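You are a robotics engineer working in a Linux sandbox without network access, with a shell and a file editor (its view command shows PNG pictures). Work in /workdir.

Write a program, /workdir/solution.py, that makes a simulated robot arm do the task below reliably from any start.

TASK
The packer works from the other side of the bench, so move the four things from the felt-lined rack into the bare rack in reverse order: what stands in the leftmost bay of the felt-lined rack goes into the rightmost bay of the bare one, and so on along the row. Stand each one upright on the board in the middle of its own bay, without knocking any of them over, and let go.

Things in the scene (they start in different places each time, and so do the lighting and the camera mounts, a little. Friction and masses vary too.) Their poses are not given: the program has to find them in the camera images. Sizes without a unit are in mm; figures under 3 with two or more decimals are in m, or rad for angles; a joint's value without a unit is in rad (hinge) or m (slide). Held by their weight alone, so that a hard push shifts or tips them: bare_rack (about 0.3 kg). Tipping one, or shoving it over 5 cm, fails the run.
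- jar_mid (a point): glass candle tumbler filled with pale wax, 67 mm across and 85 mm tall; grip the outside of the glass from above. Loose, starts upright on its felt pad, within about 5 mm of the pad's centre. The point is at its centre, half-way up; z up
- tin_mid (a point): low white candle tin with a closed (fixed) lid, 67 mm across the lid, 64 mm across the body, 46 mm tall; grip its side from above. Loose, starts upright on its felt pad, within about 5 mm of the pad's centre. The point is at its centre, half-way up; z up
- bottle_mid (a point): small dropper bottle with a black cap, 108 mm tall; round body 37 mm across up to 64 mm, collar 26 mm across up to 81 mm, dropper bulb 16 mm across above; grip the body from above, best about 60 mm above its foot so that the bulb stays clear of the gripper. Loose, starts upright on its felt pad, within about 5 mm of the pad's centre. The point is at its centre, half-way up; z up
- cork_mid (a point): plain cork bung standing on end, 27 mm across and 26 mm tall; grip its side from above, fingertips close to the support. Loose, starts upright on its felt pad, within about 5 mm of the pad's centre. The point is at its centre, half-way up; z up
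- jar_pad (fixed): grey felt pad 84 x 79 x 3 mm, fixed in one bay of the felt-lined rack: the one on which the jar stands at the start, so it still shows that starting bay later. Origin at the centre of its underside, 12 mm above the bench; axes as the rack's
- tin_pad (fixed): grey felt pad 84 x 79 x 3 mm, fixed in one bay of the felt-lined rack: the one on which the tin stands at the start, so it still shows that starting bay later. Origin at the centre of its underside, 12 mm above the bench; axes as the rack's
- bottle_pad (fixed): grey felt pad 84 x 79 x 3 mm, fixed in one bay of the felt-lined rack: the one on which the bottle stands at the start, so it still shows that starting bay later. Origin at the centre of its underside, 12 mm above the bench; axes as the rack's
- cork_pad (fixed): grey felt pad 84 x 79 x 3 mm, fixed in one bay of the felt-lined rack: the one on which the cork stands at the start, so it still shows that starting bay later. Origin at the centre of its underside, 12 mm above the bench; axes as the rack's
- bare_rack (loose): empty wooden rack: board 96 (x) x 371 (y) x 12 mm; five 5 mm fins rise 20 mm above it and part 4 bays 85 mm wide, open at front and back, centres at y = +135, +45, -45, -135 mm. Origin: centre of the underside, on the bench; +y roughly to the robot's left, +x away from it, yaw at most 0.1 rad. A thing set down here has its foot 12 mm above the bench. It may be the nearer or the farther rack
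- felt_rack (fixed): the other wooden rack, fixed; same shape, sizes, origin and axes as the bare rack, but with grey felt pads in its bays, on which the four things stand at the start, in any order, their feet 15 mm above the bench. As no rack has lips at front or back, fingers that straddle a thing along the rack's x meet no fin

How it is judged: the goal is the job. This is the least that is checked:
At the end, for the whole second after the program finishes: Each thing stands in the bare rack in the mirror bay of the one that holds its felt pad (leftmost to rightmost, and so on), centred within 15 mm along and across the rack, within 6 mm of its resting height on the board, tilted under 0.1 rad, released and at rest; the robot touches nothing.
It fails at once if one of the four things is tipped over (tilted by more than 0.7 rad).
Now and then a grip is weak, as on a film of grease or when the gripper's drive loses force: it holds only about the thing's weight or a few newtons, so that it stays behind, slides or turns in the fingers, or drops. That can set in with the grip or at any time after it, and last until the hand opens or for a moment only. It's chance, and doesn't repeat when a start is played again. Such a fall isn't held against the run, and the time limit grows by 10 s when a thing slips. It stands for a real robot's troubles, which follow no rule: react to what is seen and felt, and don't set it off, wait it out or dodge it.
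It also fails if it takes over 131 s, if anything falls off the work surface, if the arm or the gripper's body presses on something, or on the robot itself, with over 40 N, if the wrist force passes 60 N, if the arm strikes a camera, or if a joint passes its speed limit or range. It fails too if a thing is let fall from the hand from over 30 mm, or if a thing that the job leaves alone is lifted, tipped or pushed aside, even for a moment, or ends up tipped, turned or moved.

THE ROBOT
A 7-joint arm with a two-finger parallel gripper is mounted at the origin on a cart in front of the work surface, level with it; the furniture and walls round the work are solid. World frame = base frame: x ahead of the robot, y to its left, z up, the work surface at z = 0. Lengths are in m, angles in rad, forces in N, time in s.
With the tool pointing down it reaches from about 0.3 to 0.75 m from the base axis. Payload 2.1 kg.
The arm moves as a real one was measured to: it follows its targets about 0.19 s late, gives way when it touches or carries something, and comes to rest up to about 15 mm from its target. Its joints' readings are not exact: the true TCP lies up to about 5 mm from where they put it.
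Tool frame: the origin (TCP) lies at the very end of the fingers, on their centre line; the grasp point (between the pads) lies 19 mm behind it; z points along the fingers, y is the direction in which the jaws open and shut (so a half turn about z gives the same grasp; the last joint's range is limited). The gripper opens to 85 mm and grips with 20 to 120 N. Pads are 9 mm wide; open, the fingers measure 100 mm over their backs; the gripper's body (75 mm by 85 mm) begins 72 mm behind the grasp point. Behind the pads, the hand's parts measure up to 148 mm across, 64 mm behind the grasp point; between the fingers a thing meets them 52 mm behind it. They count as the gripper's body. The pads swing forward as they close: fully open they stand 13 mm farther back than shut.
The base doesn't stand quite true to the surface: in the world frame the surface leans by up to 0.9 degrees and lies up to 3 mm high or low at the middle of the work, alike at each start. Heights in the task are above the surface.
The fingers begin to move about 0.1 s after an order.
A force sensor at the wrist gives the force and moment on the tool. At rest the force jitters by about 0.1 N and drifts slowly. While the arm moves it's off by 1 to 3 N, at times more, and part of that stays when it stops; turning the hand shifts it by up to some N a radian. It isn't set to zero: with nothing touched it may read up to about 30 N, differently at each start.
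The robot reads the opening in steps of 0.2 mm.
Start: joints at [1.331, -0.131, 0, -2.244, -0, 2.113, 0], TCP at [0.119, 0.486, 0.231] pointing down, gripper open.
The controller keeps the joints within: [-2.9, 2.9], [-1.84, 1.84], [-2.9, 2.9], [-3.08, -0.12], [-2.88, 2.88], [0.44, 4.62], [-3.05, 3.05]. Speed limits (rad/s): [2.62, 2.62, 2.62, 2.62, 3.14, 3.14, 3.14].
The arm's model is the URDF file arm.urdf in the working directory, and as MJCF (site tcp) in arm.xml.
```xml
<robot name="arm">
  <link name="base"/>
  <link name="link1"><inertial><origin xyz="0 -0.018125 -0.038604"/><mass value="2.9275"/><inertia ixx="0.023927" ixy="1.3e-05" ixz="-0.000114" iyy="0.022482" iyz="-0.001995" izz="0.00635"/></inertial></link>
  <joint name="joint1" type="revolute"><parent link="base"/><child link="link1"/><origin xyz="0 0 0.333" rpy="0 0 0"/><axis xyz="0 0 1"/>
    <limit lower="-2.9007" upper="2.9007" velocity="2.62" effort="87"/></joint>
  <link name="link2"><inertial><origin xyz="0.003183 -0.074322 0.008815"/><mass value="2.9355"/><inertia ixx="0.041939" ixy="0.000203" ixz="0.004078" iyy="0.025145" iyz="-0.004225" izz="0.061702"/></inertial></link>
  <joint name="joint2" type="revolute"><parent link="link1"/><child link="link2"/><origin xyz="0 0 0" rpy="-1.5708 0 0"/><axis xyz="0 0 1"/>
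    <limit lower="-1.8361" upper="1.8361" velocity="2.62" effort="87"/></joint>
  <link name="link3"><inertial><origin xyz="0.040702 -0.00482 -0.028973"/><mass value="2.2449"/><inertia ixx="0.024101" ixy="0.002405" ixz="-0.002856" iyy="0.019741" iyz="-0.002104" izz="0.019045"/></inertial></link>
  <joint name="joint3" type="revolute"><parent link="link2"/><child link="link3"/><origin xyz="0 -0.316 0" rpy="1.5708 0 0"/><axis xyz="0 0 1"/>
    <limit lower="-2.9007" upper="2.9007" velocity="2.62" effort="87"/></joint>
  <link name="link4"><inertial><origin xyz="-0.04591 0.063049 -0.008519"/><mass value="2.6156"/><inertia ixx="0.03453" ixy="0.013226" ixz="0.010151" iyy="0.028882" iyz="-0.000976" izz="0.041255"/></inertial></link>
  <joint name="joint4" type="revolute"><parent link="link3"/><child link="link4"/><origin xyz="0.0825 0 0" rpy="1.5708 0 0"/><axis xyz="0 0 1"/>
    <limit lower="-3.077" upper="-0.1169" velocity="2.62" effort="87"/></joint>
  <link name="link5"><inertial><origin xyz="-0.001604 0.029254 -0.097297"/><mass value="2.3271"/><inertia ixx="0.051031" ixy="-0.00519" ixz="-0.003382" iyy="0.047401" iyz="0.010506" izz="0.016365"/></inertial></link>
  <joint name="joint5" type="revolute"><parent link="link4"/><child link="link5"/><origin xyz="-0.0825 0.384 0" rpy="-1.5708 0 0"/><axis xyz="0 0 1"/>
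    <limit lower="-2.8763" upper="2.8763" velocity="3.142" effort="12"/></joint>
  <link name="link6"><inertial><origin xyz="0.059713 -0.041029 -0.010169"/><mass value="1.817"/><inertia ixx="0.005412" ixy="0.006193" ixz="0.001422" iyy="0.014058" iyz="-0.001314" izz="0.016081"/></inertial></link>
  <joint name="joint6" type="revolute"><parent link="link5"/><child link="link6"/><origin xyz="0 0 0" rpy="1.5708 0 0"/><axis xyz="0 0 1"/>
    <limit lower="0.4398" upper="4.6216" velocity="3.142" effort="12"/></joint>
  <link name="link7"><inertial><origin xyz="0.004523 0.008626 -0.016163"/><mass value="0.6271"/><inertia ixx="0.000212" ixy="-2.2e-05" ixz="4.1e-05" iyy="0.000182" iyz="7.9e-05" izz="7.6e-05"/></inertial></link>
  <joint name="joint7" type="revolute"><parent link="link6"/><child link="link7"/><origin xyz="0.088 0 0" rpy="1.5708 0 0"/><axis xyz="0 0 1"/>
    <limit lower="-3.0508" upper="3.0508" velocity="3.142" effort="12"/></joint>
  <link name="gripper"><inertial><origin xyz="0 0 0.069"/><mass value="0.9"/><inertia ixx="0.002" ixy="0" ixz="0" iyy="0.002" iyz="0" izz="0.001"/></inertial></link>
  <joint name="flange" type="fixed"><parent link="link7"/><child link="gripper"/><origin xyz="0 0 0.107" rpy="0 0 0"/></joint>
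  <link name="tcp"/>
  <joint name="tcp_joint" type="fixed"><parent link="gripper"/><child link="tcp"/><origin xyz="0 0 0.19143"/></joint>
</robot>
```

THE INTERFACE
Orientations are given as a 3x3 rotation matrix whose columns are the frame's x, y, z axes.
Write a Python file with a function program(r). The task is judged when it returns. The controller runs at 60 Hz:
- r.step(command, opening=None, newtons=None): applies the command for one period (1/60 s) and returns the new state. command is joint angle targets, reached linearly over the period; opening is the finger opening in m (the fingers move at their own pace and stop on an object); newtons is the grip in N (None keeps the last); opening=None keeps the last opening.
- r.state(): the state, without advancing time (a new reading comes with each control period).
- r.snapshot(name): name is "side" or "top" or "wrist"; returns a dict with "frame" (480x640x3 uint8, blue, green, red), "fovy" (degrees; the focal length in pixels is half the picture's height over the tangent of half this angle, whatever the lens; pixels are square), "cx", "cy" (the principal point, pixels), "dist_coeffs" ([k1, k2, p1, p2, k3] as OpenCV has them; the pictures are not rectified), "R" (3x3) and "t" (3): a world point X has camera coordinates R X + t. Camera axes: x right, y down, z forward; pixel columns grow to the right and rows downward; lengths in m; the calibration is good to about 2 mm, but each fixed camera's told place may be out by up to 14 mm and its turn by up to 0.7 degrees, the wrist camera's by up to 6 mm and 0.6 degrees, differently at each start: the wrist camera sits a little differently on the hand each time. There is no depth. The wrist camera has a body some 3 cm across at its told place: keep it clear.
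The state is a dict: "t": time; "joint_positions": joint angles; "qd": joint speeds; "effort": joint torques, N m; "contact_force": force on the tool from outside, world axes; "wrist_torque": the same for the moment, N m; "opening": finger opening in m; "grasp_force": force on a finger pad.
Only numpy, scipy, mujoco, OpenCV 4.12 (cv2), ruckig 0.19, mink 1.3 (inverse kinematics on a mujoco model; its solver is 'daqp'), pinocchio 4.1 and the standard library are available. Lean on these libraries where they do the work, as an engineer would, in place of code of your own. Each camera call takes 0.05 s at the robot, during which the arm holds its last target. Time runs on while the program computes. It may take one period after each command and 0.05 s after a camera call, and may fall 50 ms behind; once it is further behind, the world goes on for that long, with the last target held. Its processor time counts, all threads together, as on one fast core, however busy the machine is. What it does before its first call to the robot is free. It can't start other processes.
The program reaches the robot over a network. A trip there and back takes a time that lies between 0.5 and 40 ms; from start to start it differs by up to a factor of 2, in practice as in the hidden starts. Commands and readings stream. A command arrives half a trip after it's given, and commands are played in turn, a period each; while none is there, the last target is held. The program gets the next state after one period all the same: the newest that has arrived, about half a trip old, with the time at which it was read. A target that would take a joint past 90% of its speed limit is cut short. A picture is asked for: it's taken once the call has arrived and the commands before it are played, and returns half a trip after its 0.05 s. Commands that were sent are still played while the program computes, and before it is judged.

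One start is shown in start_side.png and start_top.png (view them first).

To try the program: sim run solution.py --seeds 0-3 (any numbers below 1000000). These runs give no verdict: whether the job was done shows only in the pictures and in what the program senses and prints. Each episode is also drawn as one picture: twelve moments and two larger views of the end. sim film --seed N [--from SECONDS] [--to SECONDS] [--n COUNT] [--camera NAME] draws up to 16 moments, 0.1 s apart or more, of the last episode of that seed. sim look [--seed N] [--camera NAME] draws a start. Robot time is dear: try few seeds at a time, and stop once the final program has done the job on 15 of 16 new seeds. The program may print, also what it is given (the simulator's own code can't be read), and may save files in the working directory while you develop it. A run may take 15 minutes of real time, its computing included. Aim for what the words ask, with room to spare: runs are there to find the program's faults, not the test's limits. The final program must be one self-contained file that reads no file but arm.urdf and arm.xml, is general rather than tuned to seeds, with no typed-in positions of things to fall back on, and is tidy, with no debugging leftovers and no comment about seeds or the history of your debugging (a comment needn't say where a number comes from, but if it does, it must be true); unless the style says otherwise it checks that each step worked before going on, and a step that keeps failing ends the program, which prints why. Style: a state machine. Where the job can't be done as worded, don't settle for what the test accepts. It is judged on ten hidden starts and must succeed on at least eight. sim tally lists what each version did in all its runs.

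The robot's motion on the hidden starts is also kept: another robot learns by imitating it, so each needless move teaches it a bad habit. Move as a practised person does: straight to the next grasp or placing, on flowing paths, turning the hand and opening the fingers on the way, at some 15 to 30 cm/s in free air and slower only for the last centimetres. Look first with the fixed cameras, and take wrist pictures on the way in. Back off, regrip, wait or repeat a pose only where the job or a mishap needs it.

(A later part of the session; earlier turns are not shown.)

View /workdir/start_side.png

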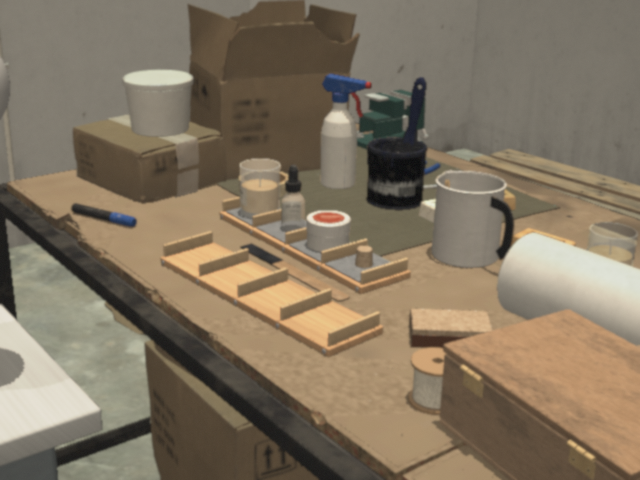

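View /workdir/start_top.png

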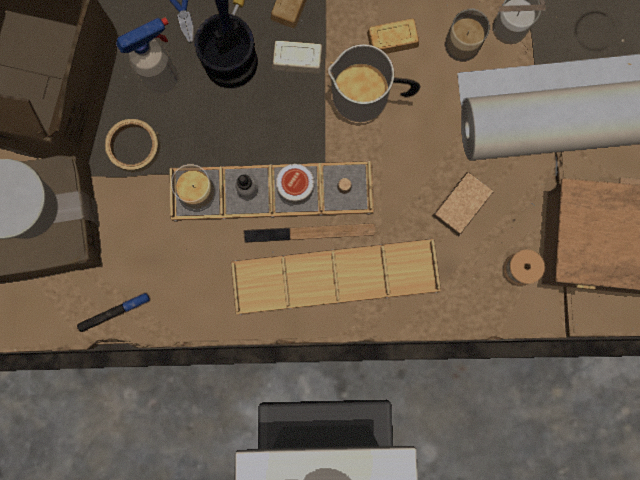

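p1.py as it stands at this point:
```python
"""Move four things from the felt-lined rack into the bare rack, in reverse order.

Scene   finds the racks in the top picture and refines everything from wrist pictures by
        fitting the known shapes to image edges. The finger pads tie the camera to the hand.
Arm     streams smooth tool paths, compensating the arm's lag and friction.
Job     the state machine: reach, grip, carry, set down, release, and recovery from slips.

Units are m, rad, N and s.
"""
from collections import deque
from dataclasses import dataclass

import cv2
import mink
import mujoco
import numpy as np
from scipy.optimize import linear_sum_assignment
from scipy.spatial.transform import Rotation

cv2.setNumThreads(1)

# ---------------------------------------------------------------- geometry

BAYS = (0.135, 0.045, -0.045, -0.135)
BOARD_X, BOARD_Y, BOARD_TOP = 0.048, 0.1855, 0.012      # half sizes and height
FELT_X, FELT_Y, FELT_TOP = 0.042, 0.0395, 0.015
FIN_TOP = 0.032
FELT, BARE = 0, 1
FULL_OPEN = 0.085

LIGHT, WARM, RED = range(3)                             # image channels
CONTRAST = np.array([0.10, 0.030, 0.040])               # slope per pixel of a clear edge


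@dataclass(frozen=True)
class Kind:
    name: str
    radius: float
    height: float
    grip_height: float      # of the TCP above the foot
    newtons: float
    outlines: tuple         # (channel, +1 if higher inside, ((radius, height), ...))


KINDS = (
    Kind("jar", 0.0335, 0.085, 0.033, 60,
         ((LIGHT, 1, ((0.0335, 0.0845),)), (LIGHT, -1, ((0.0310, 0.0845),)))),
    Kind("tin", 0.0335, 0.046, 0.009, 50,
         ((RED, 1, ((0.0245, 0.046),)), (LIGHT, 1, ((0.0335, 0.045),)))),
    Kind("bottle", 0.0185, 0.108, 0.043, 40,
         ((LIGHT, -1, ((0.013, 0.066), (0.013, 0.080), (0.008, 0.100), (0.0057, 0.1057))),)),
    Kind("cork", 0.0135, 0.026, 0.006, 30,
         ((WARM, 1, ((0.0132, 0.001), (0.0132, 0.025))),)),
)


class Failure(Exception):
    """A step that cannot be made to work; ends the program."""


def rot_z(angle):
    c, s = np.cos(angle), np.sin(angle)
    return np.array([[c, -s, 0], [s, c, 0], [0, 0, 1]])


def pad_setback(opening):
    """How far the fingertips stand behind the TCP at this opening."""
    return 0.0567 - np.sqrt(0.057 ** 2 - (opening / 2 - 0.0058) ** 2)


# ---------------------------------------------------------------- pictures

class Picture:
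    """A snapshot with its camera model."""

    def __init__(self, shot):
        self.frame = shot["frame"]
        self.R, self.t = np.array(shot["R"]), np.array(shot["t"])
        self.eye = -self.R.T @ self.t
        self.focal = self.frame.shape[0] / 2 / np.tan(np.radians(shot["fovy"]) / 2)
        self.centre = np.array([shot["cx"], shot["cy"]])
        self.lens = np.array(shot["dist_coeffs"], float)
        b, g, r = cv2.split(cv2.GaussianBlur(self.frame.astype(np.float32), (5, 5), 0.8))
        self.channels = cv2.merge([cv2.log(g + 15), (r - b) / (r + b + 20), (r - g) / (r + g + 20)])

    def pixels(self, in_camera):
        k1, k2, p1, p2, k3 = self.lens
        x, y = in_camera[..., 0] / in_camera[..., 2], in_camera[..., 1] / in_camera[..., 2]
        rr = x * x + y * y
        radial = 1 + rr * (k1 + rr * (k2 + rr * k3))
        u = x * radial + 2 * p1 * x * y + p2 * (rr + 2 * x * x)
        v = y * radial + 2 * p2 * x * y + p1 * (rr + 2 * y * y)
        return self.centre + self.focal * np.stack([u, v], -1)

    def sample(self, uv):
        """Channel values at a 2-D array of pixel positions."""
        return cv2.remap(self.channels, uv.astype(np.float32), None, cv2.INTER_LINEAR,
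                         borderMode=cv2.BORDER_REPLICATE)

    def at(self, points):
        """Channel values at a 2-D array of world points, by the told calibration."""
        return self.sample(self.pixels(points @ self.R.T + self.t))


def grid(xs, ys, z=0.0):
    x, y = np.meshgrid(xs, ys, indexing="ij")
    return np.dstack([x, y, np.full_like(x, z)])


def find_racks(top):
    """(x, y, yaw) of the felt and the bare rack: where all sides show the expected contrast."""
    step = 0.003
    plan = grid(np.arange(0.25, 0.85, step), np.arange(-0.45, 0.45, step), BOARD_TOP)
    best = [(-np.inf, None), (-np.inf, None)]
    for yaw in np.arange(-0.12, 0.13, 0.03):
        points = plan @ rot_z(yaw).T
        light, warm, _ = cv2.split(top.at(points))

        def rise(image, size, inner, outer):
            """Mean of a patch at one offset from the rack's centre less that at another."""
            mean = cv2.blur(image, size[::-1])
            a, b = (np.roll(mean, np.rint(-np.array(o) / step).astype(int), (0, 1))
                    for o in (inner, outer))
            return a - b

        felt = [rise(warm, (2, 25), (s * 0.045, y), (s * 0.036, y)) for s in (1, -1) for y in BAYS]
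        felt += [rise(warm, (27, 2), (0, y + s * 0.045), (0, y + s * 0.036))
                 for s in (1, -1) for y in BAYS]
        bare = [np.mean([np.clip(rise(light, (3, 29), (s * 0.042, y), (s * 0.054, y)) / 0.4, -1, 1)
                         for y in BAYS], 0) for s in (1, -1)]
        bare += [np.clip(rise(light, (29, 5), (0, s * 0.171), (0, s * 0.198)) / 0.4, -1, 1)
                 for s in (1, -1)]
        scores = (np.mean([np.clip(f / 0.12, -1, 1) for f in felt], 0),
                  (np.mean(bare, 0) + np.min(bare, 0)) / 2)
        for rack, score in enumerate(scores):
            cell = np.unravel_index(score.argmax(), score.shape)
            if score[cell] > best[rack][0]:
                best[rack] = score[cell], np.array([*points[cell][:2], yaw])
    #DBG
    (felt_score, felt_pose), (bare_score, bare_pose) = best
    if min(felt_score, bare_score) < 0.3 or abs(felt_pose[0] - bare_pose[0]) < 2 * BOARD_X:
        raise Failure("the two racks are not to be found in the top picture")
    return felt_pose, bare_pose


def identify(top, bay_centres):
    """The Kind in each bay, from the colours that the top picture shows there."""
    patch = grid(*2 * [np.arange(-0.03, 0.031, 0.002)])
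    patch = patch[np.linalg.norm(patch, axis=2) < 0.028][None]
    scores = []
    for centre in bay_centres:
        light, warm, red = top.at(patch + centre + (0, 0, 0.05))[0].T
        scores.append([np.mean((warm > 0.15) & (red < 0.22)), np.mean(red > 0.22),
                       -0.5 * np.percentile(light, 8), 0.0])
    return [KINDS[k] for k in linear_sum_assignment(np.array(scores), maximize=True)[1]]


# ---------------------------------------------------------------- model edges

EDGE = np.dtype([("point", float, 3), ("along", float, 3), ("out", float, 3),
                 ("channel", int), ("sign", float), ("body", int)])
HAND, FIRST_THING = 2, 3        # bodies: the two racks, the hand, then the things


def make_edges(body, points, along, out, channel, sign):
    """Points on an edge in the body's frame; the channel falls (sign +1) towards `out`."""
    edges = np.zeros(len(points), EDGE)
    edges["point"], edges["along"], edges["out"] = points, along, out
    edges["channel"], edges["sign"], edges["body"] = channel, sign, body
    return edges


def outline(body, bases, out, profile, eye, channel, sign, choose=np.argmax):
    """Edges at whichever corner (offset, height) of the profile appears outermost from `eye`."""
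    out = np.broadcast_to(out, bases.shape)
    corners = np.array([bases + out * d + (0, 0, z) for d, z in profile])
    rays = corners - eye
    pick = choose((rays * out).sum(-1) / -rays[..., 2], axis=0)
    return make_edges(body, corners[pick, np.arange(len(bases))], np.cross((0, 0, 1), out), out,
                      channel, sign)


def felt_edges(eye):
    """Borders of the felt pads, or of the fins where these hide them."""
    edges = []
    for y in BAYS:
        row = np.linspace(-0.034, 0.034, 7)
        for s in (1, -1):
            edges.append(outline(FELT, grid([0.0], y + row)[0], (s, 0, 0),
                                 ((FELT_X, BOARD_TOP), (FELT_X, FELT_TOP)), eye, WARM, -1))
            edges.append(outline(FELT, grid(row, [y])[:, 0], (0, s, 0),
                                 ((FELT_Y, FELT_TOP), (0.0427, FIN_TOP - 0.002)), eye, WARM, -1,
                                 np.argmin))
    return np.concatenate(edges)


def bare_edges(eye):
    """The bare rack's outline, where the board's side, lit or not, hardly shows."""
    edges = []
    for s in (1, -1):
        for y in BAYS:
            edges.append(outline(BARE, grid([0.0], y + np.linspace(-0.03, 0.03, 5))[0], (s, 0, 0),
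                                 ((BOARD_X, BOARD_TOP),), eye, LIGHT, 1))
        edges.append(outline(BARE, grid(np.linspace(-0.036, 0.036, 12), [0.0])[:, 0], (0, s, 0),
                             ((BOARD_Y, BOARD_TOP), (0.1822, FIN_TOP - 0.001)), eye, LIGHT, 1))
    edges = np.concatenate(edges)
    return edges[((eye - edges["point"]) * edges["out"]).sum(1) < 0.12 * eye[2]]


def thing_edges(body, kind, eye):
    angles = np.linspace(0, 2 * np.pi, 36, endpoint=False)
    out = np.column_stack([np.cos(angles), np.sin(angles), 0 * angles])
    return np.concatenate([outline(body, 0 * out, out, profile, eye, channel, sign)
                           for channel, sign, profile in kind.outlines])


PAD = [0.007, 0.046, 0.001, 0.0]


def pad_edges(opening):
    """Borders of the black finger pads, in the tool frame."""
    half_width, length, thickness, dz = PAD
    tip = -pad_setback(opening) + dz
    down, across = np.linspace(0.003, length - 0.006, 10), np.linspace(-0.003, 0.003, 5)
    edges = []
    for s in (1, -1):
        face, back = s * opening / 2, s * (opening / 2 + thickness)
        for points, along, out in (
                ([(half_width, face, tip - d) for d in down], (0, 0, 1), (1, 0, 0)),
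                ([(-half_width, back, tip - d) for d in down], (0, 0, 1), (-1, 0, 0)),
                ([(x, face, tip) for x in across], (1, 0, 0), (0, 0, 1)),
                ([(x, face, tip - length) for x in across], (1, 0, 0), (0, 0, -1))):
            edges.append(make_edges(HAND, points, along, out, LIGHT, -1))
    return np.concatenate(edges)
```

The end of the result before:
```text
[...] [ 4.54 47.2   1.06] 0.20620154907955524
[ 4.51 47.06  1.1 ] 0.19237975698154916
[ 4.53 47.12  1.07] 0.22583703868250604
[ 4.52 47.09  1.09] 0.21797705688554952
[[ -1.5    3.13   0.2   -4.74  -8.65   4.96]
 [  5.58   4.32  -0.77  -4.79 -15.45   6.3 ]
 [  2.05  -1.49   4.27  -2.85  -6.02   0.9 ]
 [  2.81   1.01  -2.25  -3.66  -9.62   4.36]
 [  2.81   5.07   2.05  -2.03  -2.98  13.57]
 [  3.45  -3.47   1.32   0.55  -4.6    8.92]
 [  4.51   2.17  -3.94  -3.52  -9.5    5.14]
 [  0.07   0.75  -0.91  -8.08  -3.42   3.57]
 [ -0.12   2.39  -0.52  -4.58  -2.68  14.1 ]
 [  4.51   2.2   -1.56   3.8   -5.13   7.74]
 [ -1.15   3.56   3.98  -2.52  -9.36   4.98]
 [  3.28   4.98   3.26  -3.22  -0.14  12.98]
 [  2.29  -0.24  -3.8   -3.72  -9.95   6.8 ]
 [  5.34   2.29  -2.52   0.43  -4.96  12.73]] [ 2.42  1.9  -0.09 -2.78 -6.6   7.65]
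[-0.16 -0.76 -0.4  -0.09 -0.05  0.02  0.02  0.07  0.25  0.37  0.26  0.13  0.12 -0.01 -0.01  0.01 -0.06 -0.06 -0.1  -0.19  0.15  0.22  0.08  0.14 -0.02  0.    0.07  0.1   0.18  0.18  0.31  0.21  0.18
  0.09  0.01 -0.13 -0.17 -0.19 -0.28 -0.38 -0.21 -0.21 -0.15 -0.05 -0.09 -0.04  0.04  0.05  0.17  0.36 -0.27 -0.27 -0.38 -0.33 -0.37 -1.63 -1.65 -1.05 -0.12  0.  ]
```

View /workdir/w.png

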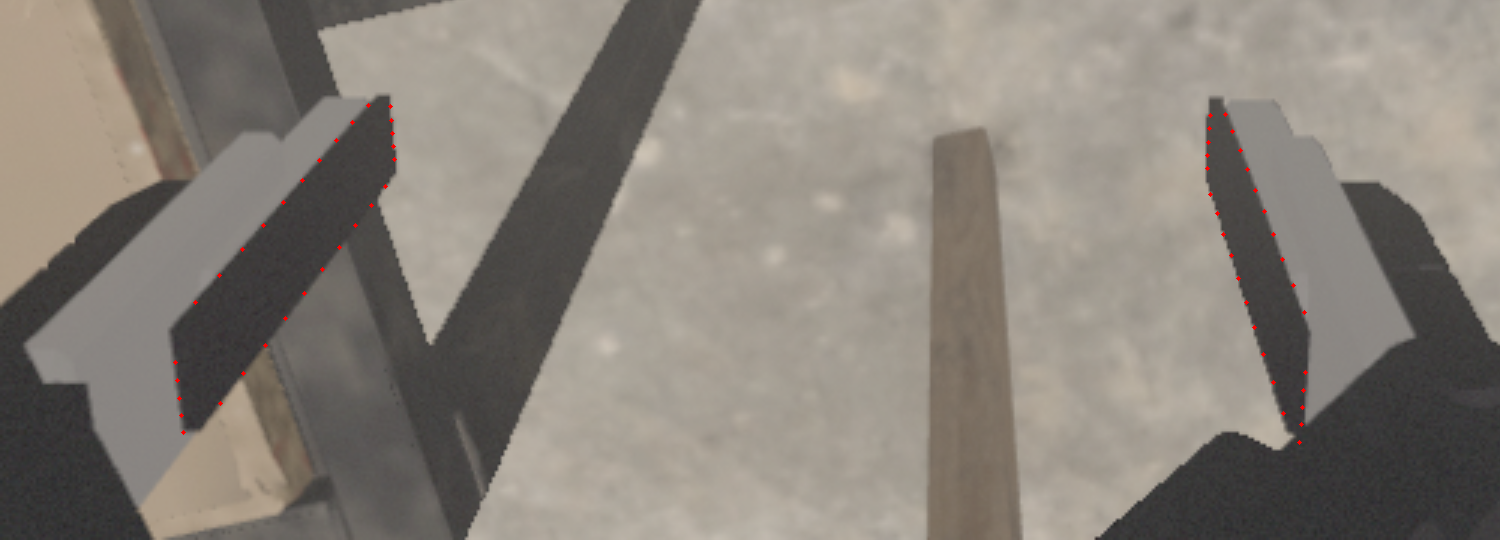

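```bash
cd /workdir; python - <<'E'
s=open('p1.py').read()
s=s.replace("    #DBG\n","")
s=s[:s.index("PAD = [")]+'''def pad_edges(opening):
    """Borders of the black finger pads, in the hand's frame."""
    tip = pad_setback(opening)
    heights, across = tip + np.linspace(0.004, 0.042, 10), np.linspace(-0.003, 0.003, 5)
    edges = []
    for s in (1, -1):
        face, back = s * opening / 2, s * (opening / 2 + PAD_THICKNESS)
        for points, along, out in (
                ([(PAD_HALF_WIDTH, face, z) for z in heights], (0, 0, 1), (1, 0, 0)),
                ([(-PAD_HALF_WIDTH, back, z) for z in heights], (0, 0, 1), (-1, 0, 0)),
                ([(x, face, tip) for x in across], (1, 0, 0), (0, 0, -1)),
                ([(x, face, tip + PAD_LENGTH) for x in across[:3]], (1, 0, 0), (0, 0, 1))):
            edges.append(make_edges(points, along, out, LIGHT, -1))
    return np.concatenate(edges)
'''
s=s.replace("FULL_OPEN = 0.085\n","FULL_OPEN = 0.085\nPAD_HALF_WIDTH, PAD_LENGTH, PAD_THICKNESS = 0.0045, 0.047, 0.001\n")
s=s.replace("FELT, BARE = 0, 1\n","FELT, BARE, HAND = range(3)                             # frames that things are placed in\n")
s=s.replace(''', ("sign", float), ("body", int)])
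HAND, FIRST_THING = 2, 3        # bodies: the two racks, the hand, then the things
''',''', ("sign", float)])
''').replace("make_edges(body, ","make_edges(").replace("outline(body, ","outline(").replace("outline(FELT, ","outline(").replace("outline(BARE, ","outline(").replace("thing_edges(body, ","thing_edges(")
s=s.replace('''edges["channel"], edges["sign"], edges["body"] = channel, sign, body''','''edges["channel"], edges["sign"] = channel, sign''')
s=s.replace("CONTRAST = np.array([0.10, 0.030, 0.040])               # slope per pixel of a clear edge","CONTRAST = np.array([0.20, 0.07, 0.10])                 # step in each across a clear edge")
open('p1.py','w').write(s)
E
cat > p2.py <<'E'


# ---------------------------------------------------------------- scene estimate

MOUNT, TOP_CAMERA, DRIFT, BENCH = slice(0, 6), slice(6, 12), slice(12, 15), slice(15, 18)
RACK = (slice(18, 21), slice(21, 24))
FLIP = np.diag([1.0, -1.0, -1.0])       # the hand's frame is the tool frame with z up


@dataclass(eq=False)
class Thing:
    kind: Kind
    slot: slice             # of the estimate: its foot in `frame`
    goal_bay: int
    frame: int = FELT
    located: bool = False   # seen by the wrist camera since it last moved


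class Scene:
    """One Gaussian estimate of camera errors, bench plane, racks and things.

    DRIFT is the slowly changing error of the hand's position by the joint readings.
    """

    def __init__(self, top, wrist, tool_pose, opening):
        felt, bare = find_racks(top)
        self.middle = (felt[:2] + bare[:2]) / 2
        self.x = np.concatenate([np.zeros(18), felt, bare, *[(0, y, FELT_TOP) for y in BAYS]])
        camera_turn = [0.007] * 3
        self.P = np.diag(np.square(
            [0.0035] * 3 + camera_turn + [0.008] * 3 + camera_turn + [1e-4] * 3
            + [0.004, 0.01, 0.01] + [0.02, 0.02, 0.03] * 2 + [0.003, 0.003, 0.0005] * 4))
        position, rotation = tool_pose
        self.hand_in_camera = wrist.R @ rotation @ FLIP, wrist.R @ position + wrist.t
        self.things = []
        for rack in (FELT, BARE):
            if not self.fit(top, TOP_CAMERA, rack):
                raise Failure("a rack's edges do not show in the top picture")
        kinds = identify(top, [self.target(FELT, (0, y, 0)) for y in BAYS])
        self.things = [Thing(kind, slice(24 + 3 * bay, 27 + 3 * bay), 3 - bay)
                       for bay, kind in enumerate(kinds)]
        self.pad_sightings = int(self.fit(wrist, MOUNT, HAND, opening))

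    # -- positions

    def rack_pose(self, x, rack):
        height, slope_x, slope_y = x[BENCH]
        origin = x[RACK[rack]].copy()
        lean = np.array([[1, 0, -slope_x], [0, 1, -slope_y], [slope_x, slope_y, 1]])
        rotation = lean @ rot_z(origin[2])
        origin[2] = height + (origin[:2] - self.middle) @ (slope_x, slope_y)
        return rotation, origin

    def target(self, rack, point):
        """A point of a rack's frame, in the coordinates that the arm is steered in."""
        rotation, origin = self.rack_pose(self.x, rack)
        return rotation @ point + origin - self.x[DRIFT]

    def in_rack(self, rack, point):
        rotation, origin = self.rack_pose(self.x, rack)
        return rotation.T @ (point + self.x[DRIFT] - origin)

    def yaw(self, rack):
        return self.x[RACK[rack]][2]

    def foot(self, thing):
        return self.target(thing.frame, self.x[thing.slot])

    def move(self, thing, frame, foot, spread):
        """Note that a thing is now at `foot` in `frame`, give or take `spread`."""
        thing.frame, thing.located = frame, False
        self.x[thing.slot] = foot
        self.P[thing.slot, :] = self.P[:, thing.slot] = 0
        self.P[thing.slot, thing.slot] = np.diag(np.square(spread))

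    def to_camera(self, x, picture, camera, body):
        """Rotation and translation from a frame, or a Thing's foot, to the true camera."""
        frame = body.frame if isinstance(body, Thing) else body
        if frame == HAND:
            rotation, origin = self.hand_in_camera
        else:
            rotation, origin = self.rack_pose(x, frame)
            origin = origin - x[DRIFT] if camera == MOUNT else origin
            rotation, origin = picture.R @ rotation, picture.R @ origin + picture.t
        if isinstance(body, Thing):
            origin = origin + rotation @ x[body.slot]
        turn = cv2.Rodrigues(x[camera][3:])[0]
        return turn @ rotation, turn @ origin + x[camera][:3]

    # -- measuring

    def look(self, picture, opening):
        """Take in a wrist picture."""
        self.P[DRIFT, DRIFT] += np.eye(3) * 0.0006 ** 2
        if self.pad_sightings < 3 and opening > FULL_OPEN - 0.001:
            self.pad_sightings += self.fit(picture, MOUNT, HAND, opening)
        for rack in (FELT, BARE):
            self.fit(picture, MOUNT, rack, opening)
        for thing in self.things:
            thing.located |= self.fit(picture, MOUNT, thing, opening)

    def hidden(self, picture, camera, body, points, opening):
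        """Which points (camera coordinates) are out of the picture or behind a thing or finger."""
        uv = picture.pixels(points)
        rows, columns = picture.frame.shape[:2]
        hidden = (uv < 8).any(1) | (uv > (columns - 8, rows - 8)).any(1) | (points[:, 2] < 0.03)
        if body == HAND or hidden.all():
            return hidden
        for thing in self.things:
            if thing is not body:
                rotation, origin = self.to_camera(self.x, picture, camera, thing)
                eye, ends = -origin @ rotation, (points - origin) @ rotation
                ray = eye - ends
                last = np.maximum((thing.kind.height - ends[:, 2]) / ray[:, 2], 0)
                nearest = -(ends * ray)[:, :2].sum(1) / np.square(ray[:, :2]).sum(1)
                passing = ends + np.clip(nearest, 0, last)[:, None] * ray
                hidden |= (last > 0) & (np.hypot(*passing[:, :2].T) < thing.kind.radius + 0.002)
        if camera == MOUNT:
            rotation, origin = self.to_camera(self.x, picture, camera, HAND)
            mask = np.zeros((rows, columns), np.uint8)
            for s in (1, -1):
                finger = [(x * width, s * (opening / 2 + y), pad_setback(opening) + z)
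                          for width, z, ys in ((0.007, -0.003, (-0.002, 0.012)),
                                               (0.012, 0.025, (-0.002, 0.024)),
                                               (0.018, 0.050, (-0.012, 0.040)))
                          for x in (1, -1) for y in ys]
                corners = picture.pixels(finger @ rotation.T + origin).astype(np.int32)
                cv2.fillConvexPoly(mask, cv2.convexHull(corners), 1)
            mask[int(0.88 * rows):] = 1
            u, v = np.clip(uv, 0, (columns - 1, rows - 1)).astype(int).T
            hidden |= mask[v, u] > 0
        return hidden

    def fit(self, picture, camera, body, opening=FULL_OPEN):
        """Match one body's edges in the picture; if enough agree, update the estimate."""
        rotation, origin = self.to_camera(self.x, picture, camera, body)
        eye = -origin @ rotation
        if isinstance(body, Thing):
            edges = thing_edges(body.kind, eye)
        else:
            edges = pad_edges(opening) if body == HAND else (felt_edges, bare_edges)[body](eye)
        needed = 0.45 * len(edges) if isinstance(body, Thing) else 12
        edges = edges[~self.hidden(picture, camera, body, edges["point"] @ rotation.T + origin,
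                                   opening)]
        if len(edges) < needed:
            return False
        index = np.arange(len(edges))

        def project(x, points=edges["point"]):
            rotation, origin = self.to_camera(x, picture, camera, body)
            return picture.pixels(points @ rotation.T + origin)

        def contrast(uv, reach):
            """Step across each edge at trial positions uv[edge, trial]; 1 is a clear edge."""
            step = picture.sample(uv - reach * normal[:, None]) \
                - picture.sample(uv + reach * normal[:, None])
            return step[index, :, edges["channel"]] * (edges["sign"]
                                                       / CONTRAST[edges["channel"]])[:, None]

        # Linearise about the estimate, in unknowns w of unit variance.
        uv = project(self.x)
        normal = (project(self.x, edges["point"] + 1e-4 * edges["along"]) - uv)[:, ::-1] * (1, -1)
        outward = project(self.x, edges["point"] + 1e-4 * edges["out"]) - uv
        normal *= (np.sign((normal * outward).sum(1)) / np.linalg.norm(normal, axis=1))[:, None]
        root = np.linalg.cholesky(self.P)
        unit = np.eye(len(self.x))
        frame = body.frame if isinstance(body, Thing) else body
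        involved = [camera] + ([] if frame == HAND else [DRIFT, BENCH, RACK[frame]]) \
            + ([body.slot] if isinstance(body, Thing) else [])
        flow = np.zeros((len(edges), 2, len(self.x)))
        for i in np.r_[tuple(involved)]:
            flow[..., i] = (project(self.x + 1e-5 * unit[i]) - uv) / 1e-5
        flow = flow @ root
        slope = np.einsum("ni,nij->nj", normal, flow)

        # Search over the two least certain directions.
        stacked = flow.reshape(-1, len(self.x))
        variances, axes = np.linalg.eigh(stacked.T @ stacked / len(edges))
        spreads = np.sqrt(variances[-2:])
        spacing = max(1.5, spreads[1] / 6)
        counts = np.ceil(4 * spreads / spacing)
        trials = grid(*[np.linspace(-4, 4, 2 * int(n) + 1) for n in counts]).reshape(-1, 3)[:, :2]
        moved = uv[:, None] + (flow @ axes[:, -2:] @ trials.T).transpose(0, 2, 1)
        score = np.clip(contrast(moved, spacing), -0.5, 1).mean(0)
        w = axes[:, -2:] @ trials[np.argmax(score - 0.008 * np.square(trials).sum(1))]

        # Refine on the nearest edge along each normal, discounting strays.
        worth = min(1.0, 12 / len(edges))       # neighbouring points share their errors
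        for window, tolerance in ((spacing + 3, 2.5), (3, 1.0)):
            offsets = np.arange(-window, window + 0.1, 0.25)
            uv = project(self.x + root @ w)
            steps = contrast(uv[:, None] + offsets[:, None] * normal[:, None], 1.25)
            peak = (steps * (1 - 0.4 * np.square(offsets / window))).argmax(1)
            near = np.abs(np.arange(len(offsets)) - peak[:, None]) <= 5
            peak = np.where(near, steps, -np.inf).argmax(1)
            clear = np.clip(2 * steps[index, peak] - 0.4, 0, 1) * (np.abs(offsets[peak]) < window)
            measured = offsets[peak] + slope @ w
            for _ in range(4):
                miss = measured - slope @ w
                weight = worth * clear / (1 + np.square(miss / tolerance))
                information = unit + slope.T @ (slope * weight[:, None])
                w = np.linalg.solve(information, slope.T @ (weight * measured))
        agreeing = np.mean((clear > 0.3) & (np.abs(measured - slope @ w) < 1.5))
        #DBG
        if agreeing < 0.5:
            return False
        self.x = self.x + root @ w
        self.P = root @ np.linalg.solve(information, root.T)
        return True
E
cat > mk.sh <<'E'
cat p1.py p2.py > pv.py
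sed -i 's/#DBG/DBG.append((body, project(self.x + root @ w), (clear > 0.3) \& (np.abs(measured - slope @ w) < 1.5), agreeing, np.linalg.norm(w), uv + offsets[peak][:, None] * normal))/; s/^cv2.setNumThreads(1)/cv2.setNumThreads(1);DBG=[]/' pv.py
E
cat > viz.py <<'E'
from pv import *
import pv
m=mujoco.MjModel.from_xml_path('arm.xml');d=mujoco.MjData(m)
def fk(q):
    d.qpos[:]=q;mujoco.mj_kinematics(m,d);return d.site_xpos[0].copy(),d.site_xmat[0].reshape(3,3).copy()
def nm(b): return b.kind.name if isinstance(b,Thing) else ['felt','bare','hand'][b]
def draw(fr):
    im=fr.copy()
    for b,uv,ok,a,w,mm in DBG:
        for p,o in zip(uv,ok): cv2.circle(im,tuple(np.int32(p*8)),10,((0,255,0) if a>=.5 else (255,0,0)) if o else (0,0,255),-1,cv2.LINE_AA,3)
    s=' '.join('%s %.2f/%.1f'%(nm(b),a,w) for b,uv,ok,a,w,mm in DBG);DBG.clear();return im,s
def sheet(ims,f,n=3,sc=1):
    ims=list(ims)
    while len(ims)%n: ims.append(ims[0]*0)
    cv2.imwrite(f,cv2.resize(np.vstack([np.hstack(ims[i:i+n]) for i in range(0,len(ims),n)]),None,fx=sc,fy=sc,interpolation=cv2.INTER_AREA))
E
cat > t3.py <<'E'
from viz import *
import pickle,glob,time
np.set_printoptions(precision=1,suppress=True,linewidth=220)
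for f in sorted(glob.glob('data/s_*')):
    D=pickle.load(open(f,'rb'));S=Scene(Picture(D['top']),Picture(D['wrist']),fk(D['state']['joint_positions']),.08546);print(draw(D['top']['frame'])[1],S.x[MOUNT]*1e3)
for k,f in enumerate(sorted(glob.glob('data/e_*'))):
    E=pickle.load(open(f,'rb'));S=Scene(Picture(E['top']),Picture(E['w0']),fk(E['log'][0][2]['joint_positions']),.08546);im,s=draw(E['top']['frame']);ims=[im];print(s)
    for p,_,_ in E['pics'][3:10]:
        t=time.process_time();S.look(Picture(p),.08546);t=time.process_time()-t;im,s=draw(p['frame']);ims.append(im);print(s,'%.0fms'%(t*1e3));print('    ',S.x[MOUNT]*1e3,S.x[12:24]*1e3,S.x[24:]*1e3)
    sheet(ims[1:7],f'w{k}.png')
E
sh mk.sh; OMP_NUM_THREADS=1 OPENBLAS_NUM_THREADS=1 python t3.py
```

View /workdir/w0.png

```text
felt 0.99/0.4 bare 1.00/0.5 hand 0.95/1.3 [-2.5  3.2 -0.1 -2.4 -3.5  0. ]
felt 0.94/0.3 bare 1.00/0.4 hand 0.93/1.8 [ 3.3  4.1 -0.8 -2.5 -4.3 -3.6]
felt 0.95/0.6 bare 0.98/1.0 hand 0.93/1.3 [ 1.4 -1.1  3.8  0.7 -2.3 -0.9]
felt 0.96/0.6 bare 0.83/1.1 hand 0.95/1.0 [ 1.5  1.  -2.4 -1.4 -3.  -1.7]
felt 0.97/0.5 bare 1.00/0.7 hand 0.95/1.5 [ 1.4  4.4  2.  -2.4  2.1  1.6]
felt 0.99/0.4 bare 1.00/0.7 hand 0.95/1.3 [ 2.3 -3.7  1.2  1.8  0.2  1.6]
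felt 0.95/0.3 bare 0.83/0.4 hand 0.91/1.0 [ 2.5  1.5 -1.7 -1.2  1.7 -0.5]
felt 0.99/0.4 bare 0.89/0.4 hand 0.95/0.6 [-0.4  1.4 -1.2 -2.3 -1.2  0.1]
felt 0.97/0.3 bare 0.81/0.6 hand 0.95/0.9 [-1.2  2.1 -0.5 -2.1  1.1  2.8]
felt 0.95/0.4 bare 1.00/0.4 hand 0.91/1.1 [ 3.3  1.2 -1.5  0.1  0.3 -0.1]
felt 0.97/0.2 bare 1.00/0.7 hand 0.88/1.6 [-2.3  3.5  3.1 -1.3 -3.2 -0.5]
felt 1.00/0.3 bare 1.00/0.3 hand 0.95/1.8 [ 2.1  4.4  3.3 -2.8  3.9  2.1]
felt 0.96/0.5 bare 1.00/0.5 hand 0.91/0.6 [ 0.4 -0.7 -1.8 -0.1  0.2  0.7]
felt 0.96/0.5 bare 1.00/0.4 hand 0.95/1.3 [ 3.6  1.5 -2.3 -0.5  2.   0.7]
felt 0.96/0.5 bare 1.00/0.4 hand 0.95/1.3
hand 0.95/0.3 felt 1.00/1.8 bare 0.95/1.3 jar 0.87/2.1 51ms
     [ 4.1  1.6 -2.3 -0.6 -0.3  3.3] [   0.     0.1   -0.     1.8   13.2    3.9  617.3  100.4  -53.2  457.9   59.9 -101.3] [  -5.2  136.3   15.1    0.    45.    15.     0.   -45.    15.     0.  -135.    15. ]
hand 0.95/0.2 felt 1.00/1.1 bare 0.94/1.1 jar 1.00/0.6 tin 1.00/0.9 51ms
     [ 4.1  1.5 -2.3 -0.8 -0.8  2.4] [   0.4    0.3    0.1    1.9   18.9    3.9  616.6  100.3  -55.5  457.2   60.  -105.5] [  -4.7  136.4   15.2   -2.6   45.5   15.     0.   -45.    15.     0.  -135.    15. ]
felt 1.00/0.6 tin 0.92/0.6 bottle 0.90/1.2 39ms
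     [ 4.1  1.5 -2.3 -0.4 -0.7  1.8] [   0.6    0.1    0.1    2.    18.9    4.7  616.5  100.3  -55.1  457.1   60.1 -105.8] [  -4.6  136.5   15.1   -2.6   45.6   15.     0.6  -48.3   15.     0.  -135.    15. ]
felt 1.00/0.9 tin 0.72/0.5 bottle 0.50/2.4 cork 0.47/1.3 48ms
     [ 4.1  1.7 -2.4  0.8 -0.6  1.7] [   0.5    0.5    0.1    2.6   19.3   -0.5  616.5  100.5  -54.9  457.2   60.4 -105.6] [  -4.5  136.    15.2   -2.5   45.5   14.9    0.5  -48.1   15.3    0.  -135.    15. ]
felt 1.00/1.4 cork 0.50/1.6 38ms
     [ 4.1  1.8 -2.4  1.4 -0.5  1.6] [   0.5    1.2    0.4    2.3   19.8    2.5  616.5  100.6  -54.8  457.2   60.5 -105.8] [  -4.5  136.2   15.1   -2.5   45.6   14.9    0.5  -47.9   15.5   -4.2 -133.6   14.9]
felt 1.00/0.6 cork 0.44/0.6 38ms
     [ 4.1  1.9 -2.4  1.8 -0.5  1.7] [   0.6    1.6    0.6    2.3   19.8    2.6  616.5  100.7  -54.7  457.2   60.6 -105.7] [  -4.5  136.2   15.1   -2.5   45.6   14.9    0.5  -47.9   15.5   -4.2 -133.6   14.9]
 21ms
     [ 4.1  1.9 -2.4  1.8 -0.5  1.7] [   0.6    1.6    0.6    2.3   19.8    2.6  616.5  100.7  -54.7  457.2   60.6 -105.7] [  -4.5  136.2   15.1   -2.5   45.6   14.9    0.5  -47.9   15.5   -4.2 -133.6   14.9]
felt 0.97/0.5 bare 1.00/0.7 hand 0.95/1.5
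hand 0.95/0.3 felt 1.00/1.1 bare 0.88/0.7 cork 0.36/2.1 43ms
     [ 1.9  4.6  2.  -2.   0.4  5.7] [  0.    0.   -0.    1.8   1.9   1.1 618.8 -11.5  14.9 448.3 -70.4 -85.6] [   0.  135.   15.    0.   45.   15.    0.  -45.   15.    0. -135.   15.]
hand 0.95/0.2 felt 0.98/2.3 bare 1.00/1.5 cork 0.67/1.9 tin 0.97/1.9 53ms
     [ 2.1  4.4  2.1 -2.5 -1.3  4.2] [  1.   -0.1   0.3   1.6  11.3   3.7 617.2 -11.5  12.8 447.6 -70.4 -87.2] [  -4.7  132.4   14.9   -4.8   48.1   15.     0.   -45.    15.     0.  -135.    15. ]
felt 0.94/0.6 cork 0.58/0.4 tin 0.93/0.8 bottle 0.64/1.7 51ms
     [ 2.1  4.6  2.1 -0.9 -1.3  3.5] [  1.3  -0.4   0.6   1.   11.7   6.2 617.1 -11.2  12.3 447.4 -69.9 -87.7] [  -4.6  132.5   14.8   -4.6   48.3   15.1   -4.3  -45.5   14.8    0.  -135.    15. ]
felt 0.95/0.9 tin 1.00/0.6 bottle 0.86/1.7 jar 0.98/1.2 50ms
     [ 2.1  4.6  2.1 -1.4 -1.3  3.6] [  1.2   0.1   0.3   1.9  12.6   0.9 617.  -11.4  12.2 447.4 -70.1 -87.8] [  -4.6  132.5   14.8   -4.6   48.2   15.    -4.3  -45.2   15.    -1.9 -137.7   15.1]
felt 1.00/1.2 jar 0.93/0.5 30ms
     [ 2.1  4.6  2.1 -1.2 -1.3  3.6] [  1.1   0.7   0.4   1.9  12.3   1.7 617.1 -11.4  12.6 447.5 -70.  -87.8] [  -4.6  132.5   14.8   -4.6   48.3   15.    -4.3  -45.1   15.1   -2.  -137.5   15.2]
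felt 1.00/1.4 jar 0.89/0.2 31ms
     [ 2.   4.6  2.1 -1.  -1.1  3.6] [  1.5   1.3   0.8   1.8  12.    2.5 617.1 -11.3  12.6 447.5 -69.9 -87.9] [  -4.6  132.5   14.8   -4.6   48.3   15.    -4.3  -45.    15.1   -2.  -137.3   15.3]
felt 0.92/0.4 bare 1.00/1.8 30ms
     [ 2.2  4.6  2.1 -1.3 -1.8  4.1] [  1.9   1.7   0.6   1.5  16.    1.8 617.3 -11.3  13.7 446.7 -70.1 -90.7] [  -4.5  132.5   14.8   -4.3   48.2   15.1   -4.   -45.    15.1   -1.7 -137.4   15.3]
```

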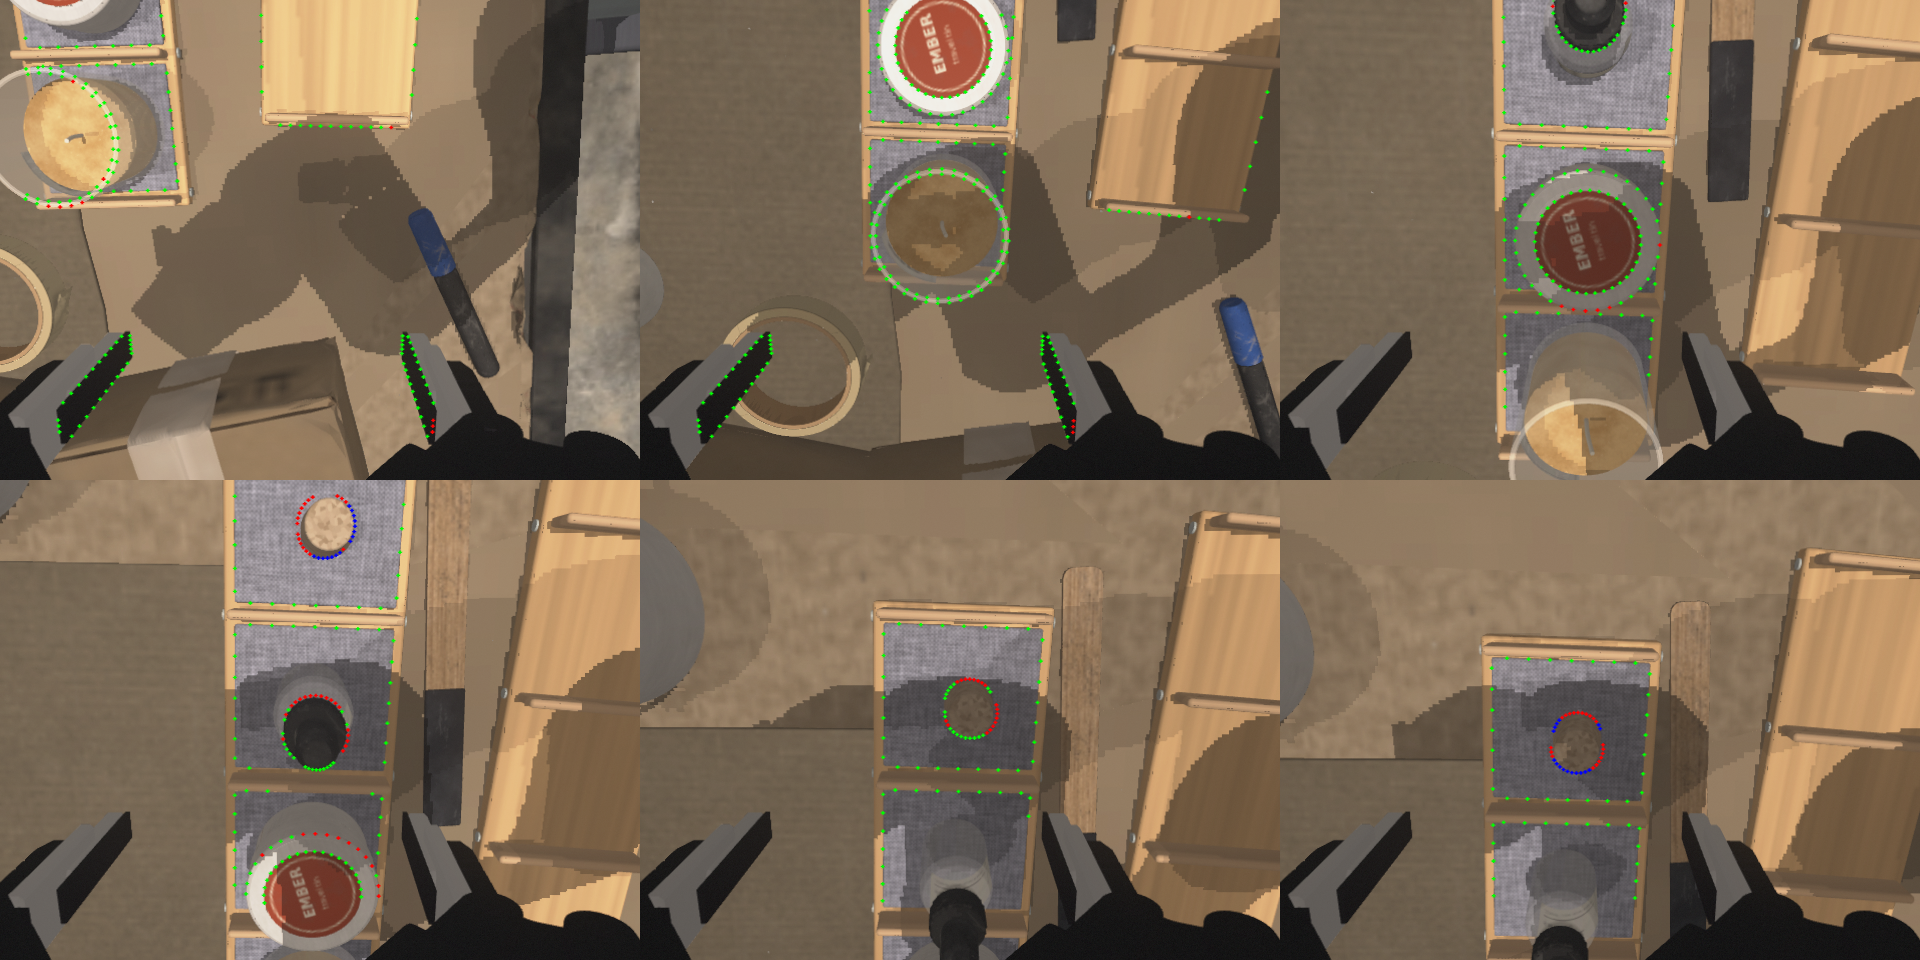

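```bash
cd /workdir; cat > t4.py <<'E'
from viz import *
import pickle,glob,time
np.set_printoptions(precision=1,suppress=True,linewidth=220)
ims={'cork':[],'bottle':[]}
for k,f in enumerate(sorted(glob.glob('data/e_*'))):
    E=pickle.load(open(f,'rb'));S=Scene(Picture(E['top']),Picture(E['w0']),fk(E['log'][0][2]['joint_positions']),.08546)
    for p,_,_ in E['pics'][3:10]:
        DBG.clear();S.look(Picture(p),.08546)
        for b,uv,ok,a,w,mm in DBG:
            if nm(b) in ims:
                c=uv.mean(0);im=cv2.resize(cv2.getRectSubPix(p['frame'],(121,121),tuple(c)),None,fx=3,fy=3,interpolation=cv2.INTER_CUBIC)
                for q in uv: cv2.circle(im,tuple(np.int32((q-c+60)*3+1.5)),1,(0,255,0),-1)
                ims[nm(b)].append(im);print(nm(b),a)
sheet(ims['cork']+ims['bottle'],'w.png',4)
E
python t4.py
```

View /workdir/w.png

```text
bottle 0.9047619047619048
bottle 0.5
cork 0.46875
cork 0.5
cork 0.4444444444444444
cork 0.3611111111111111
cork 0.6666666666666666
cork 0.5833333333333334
bottle 0.6388888888888888
bottle 0.8611111111111112
```

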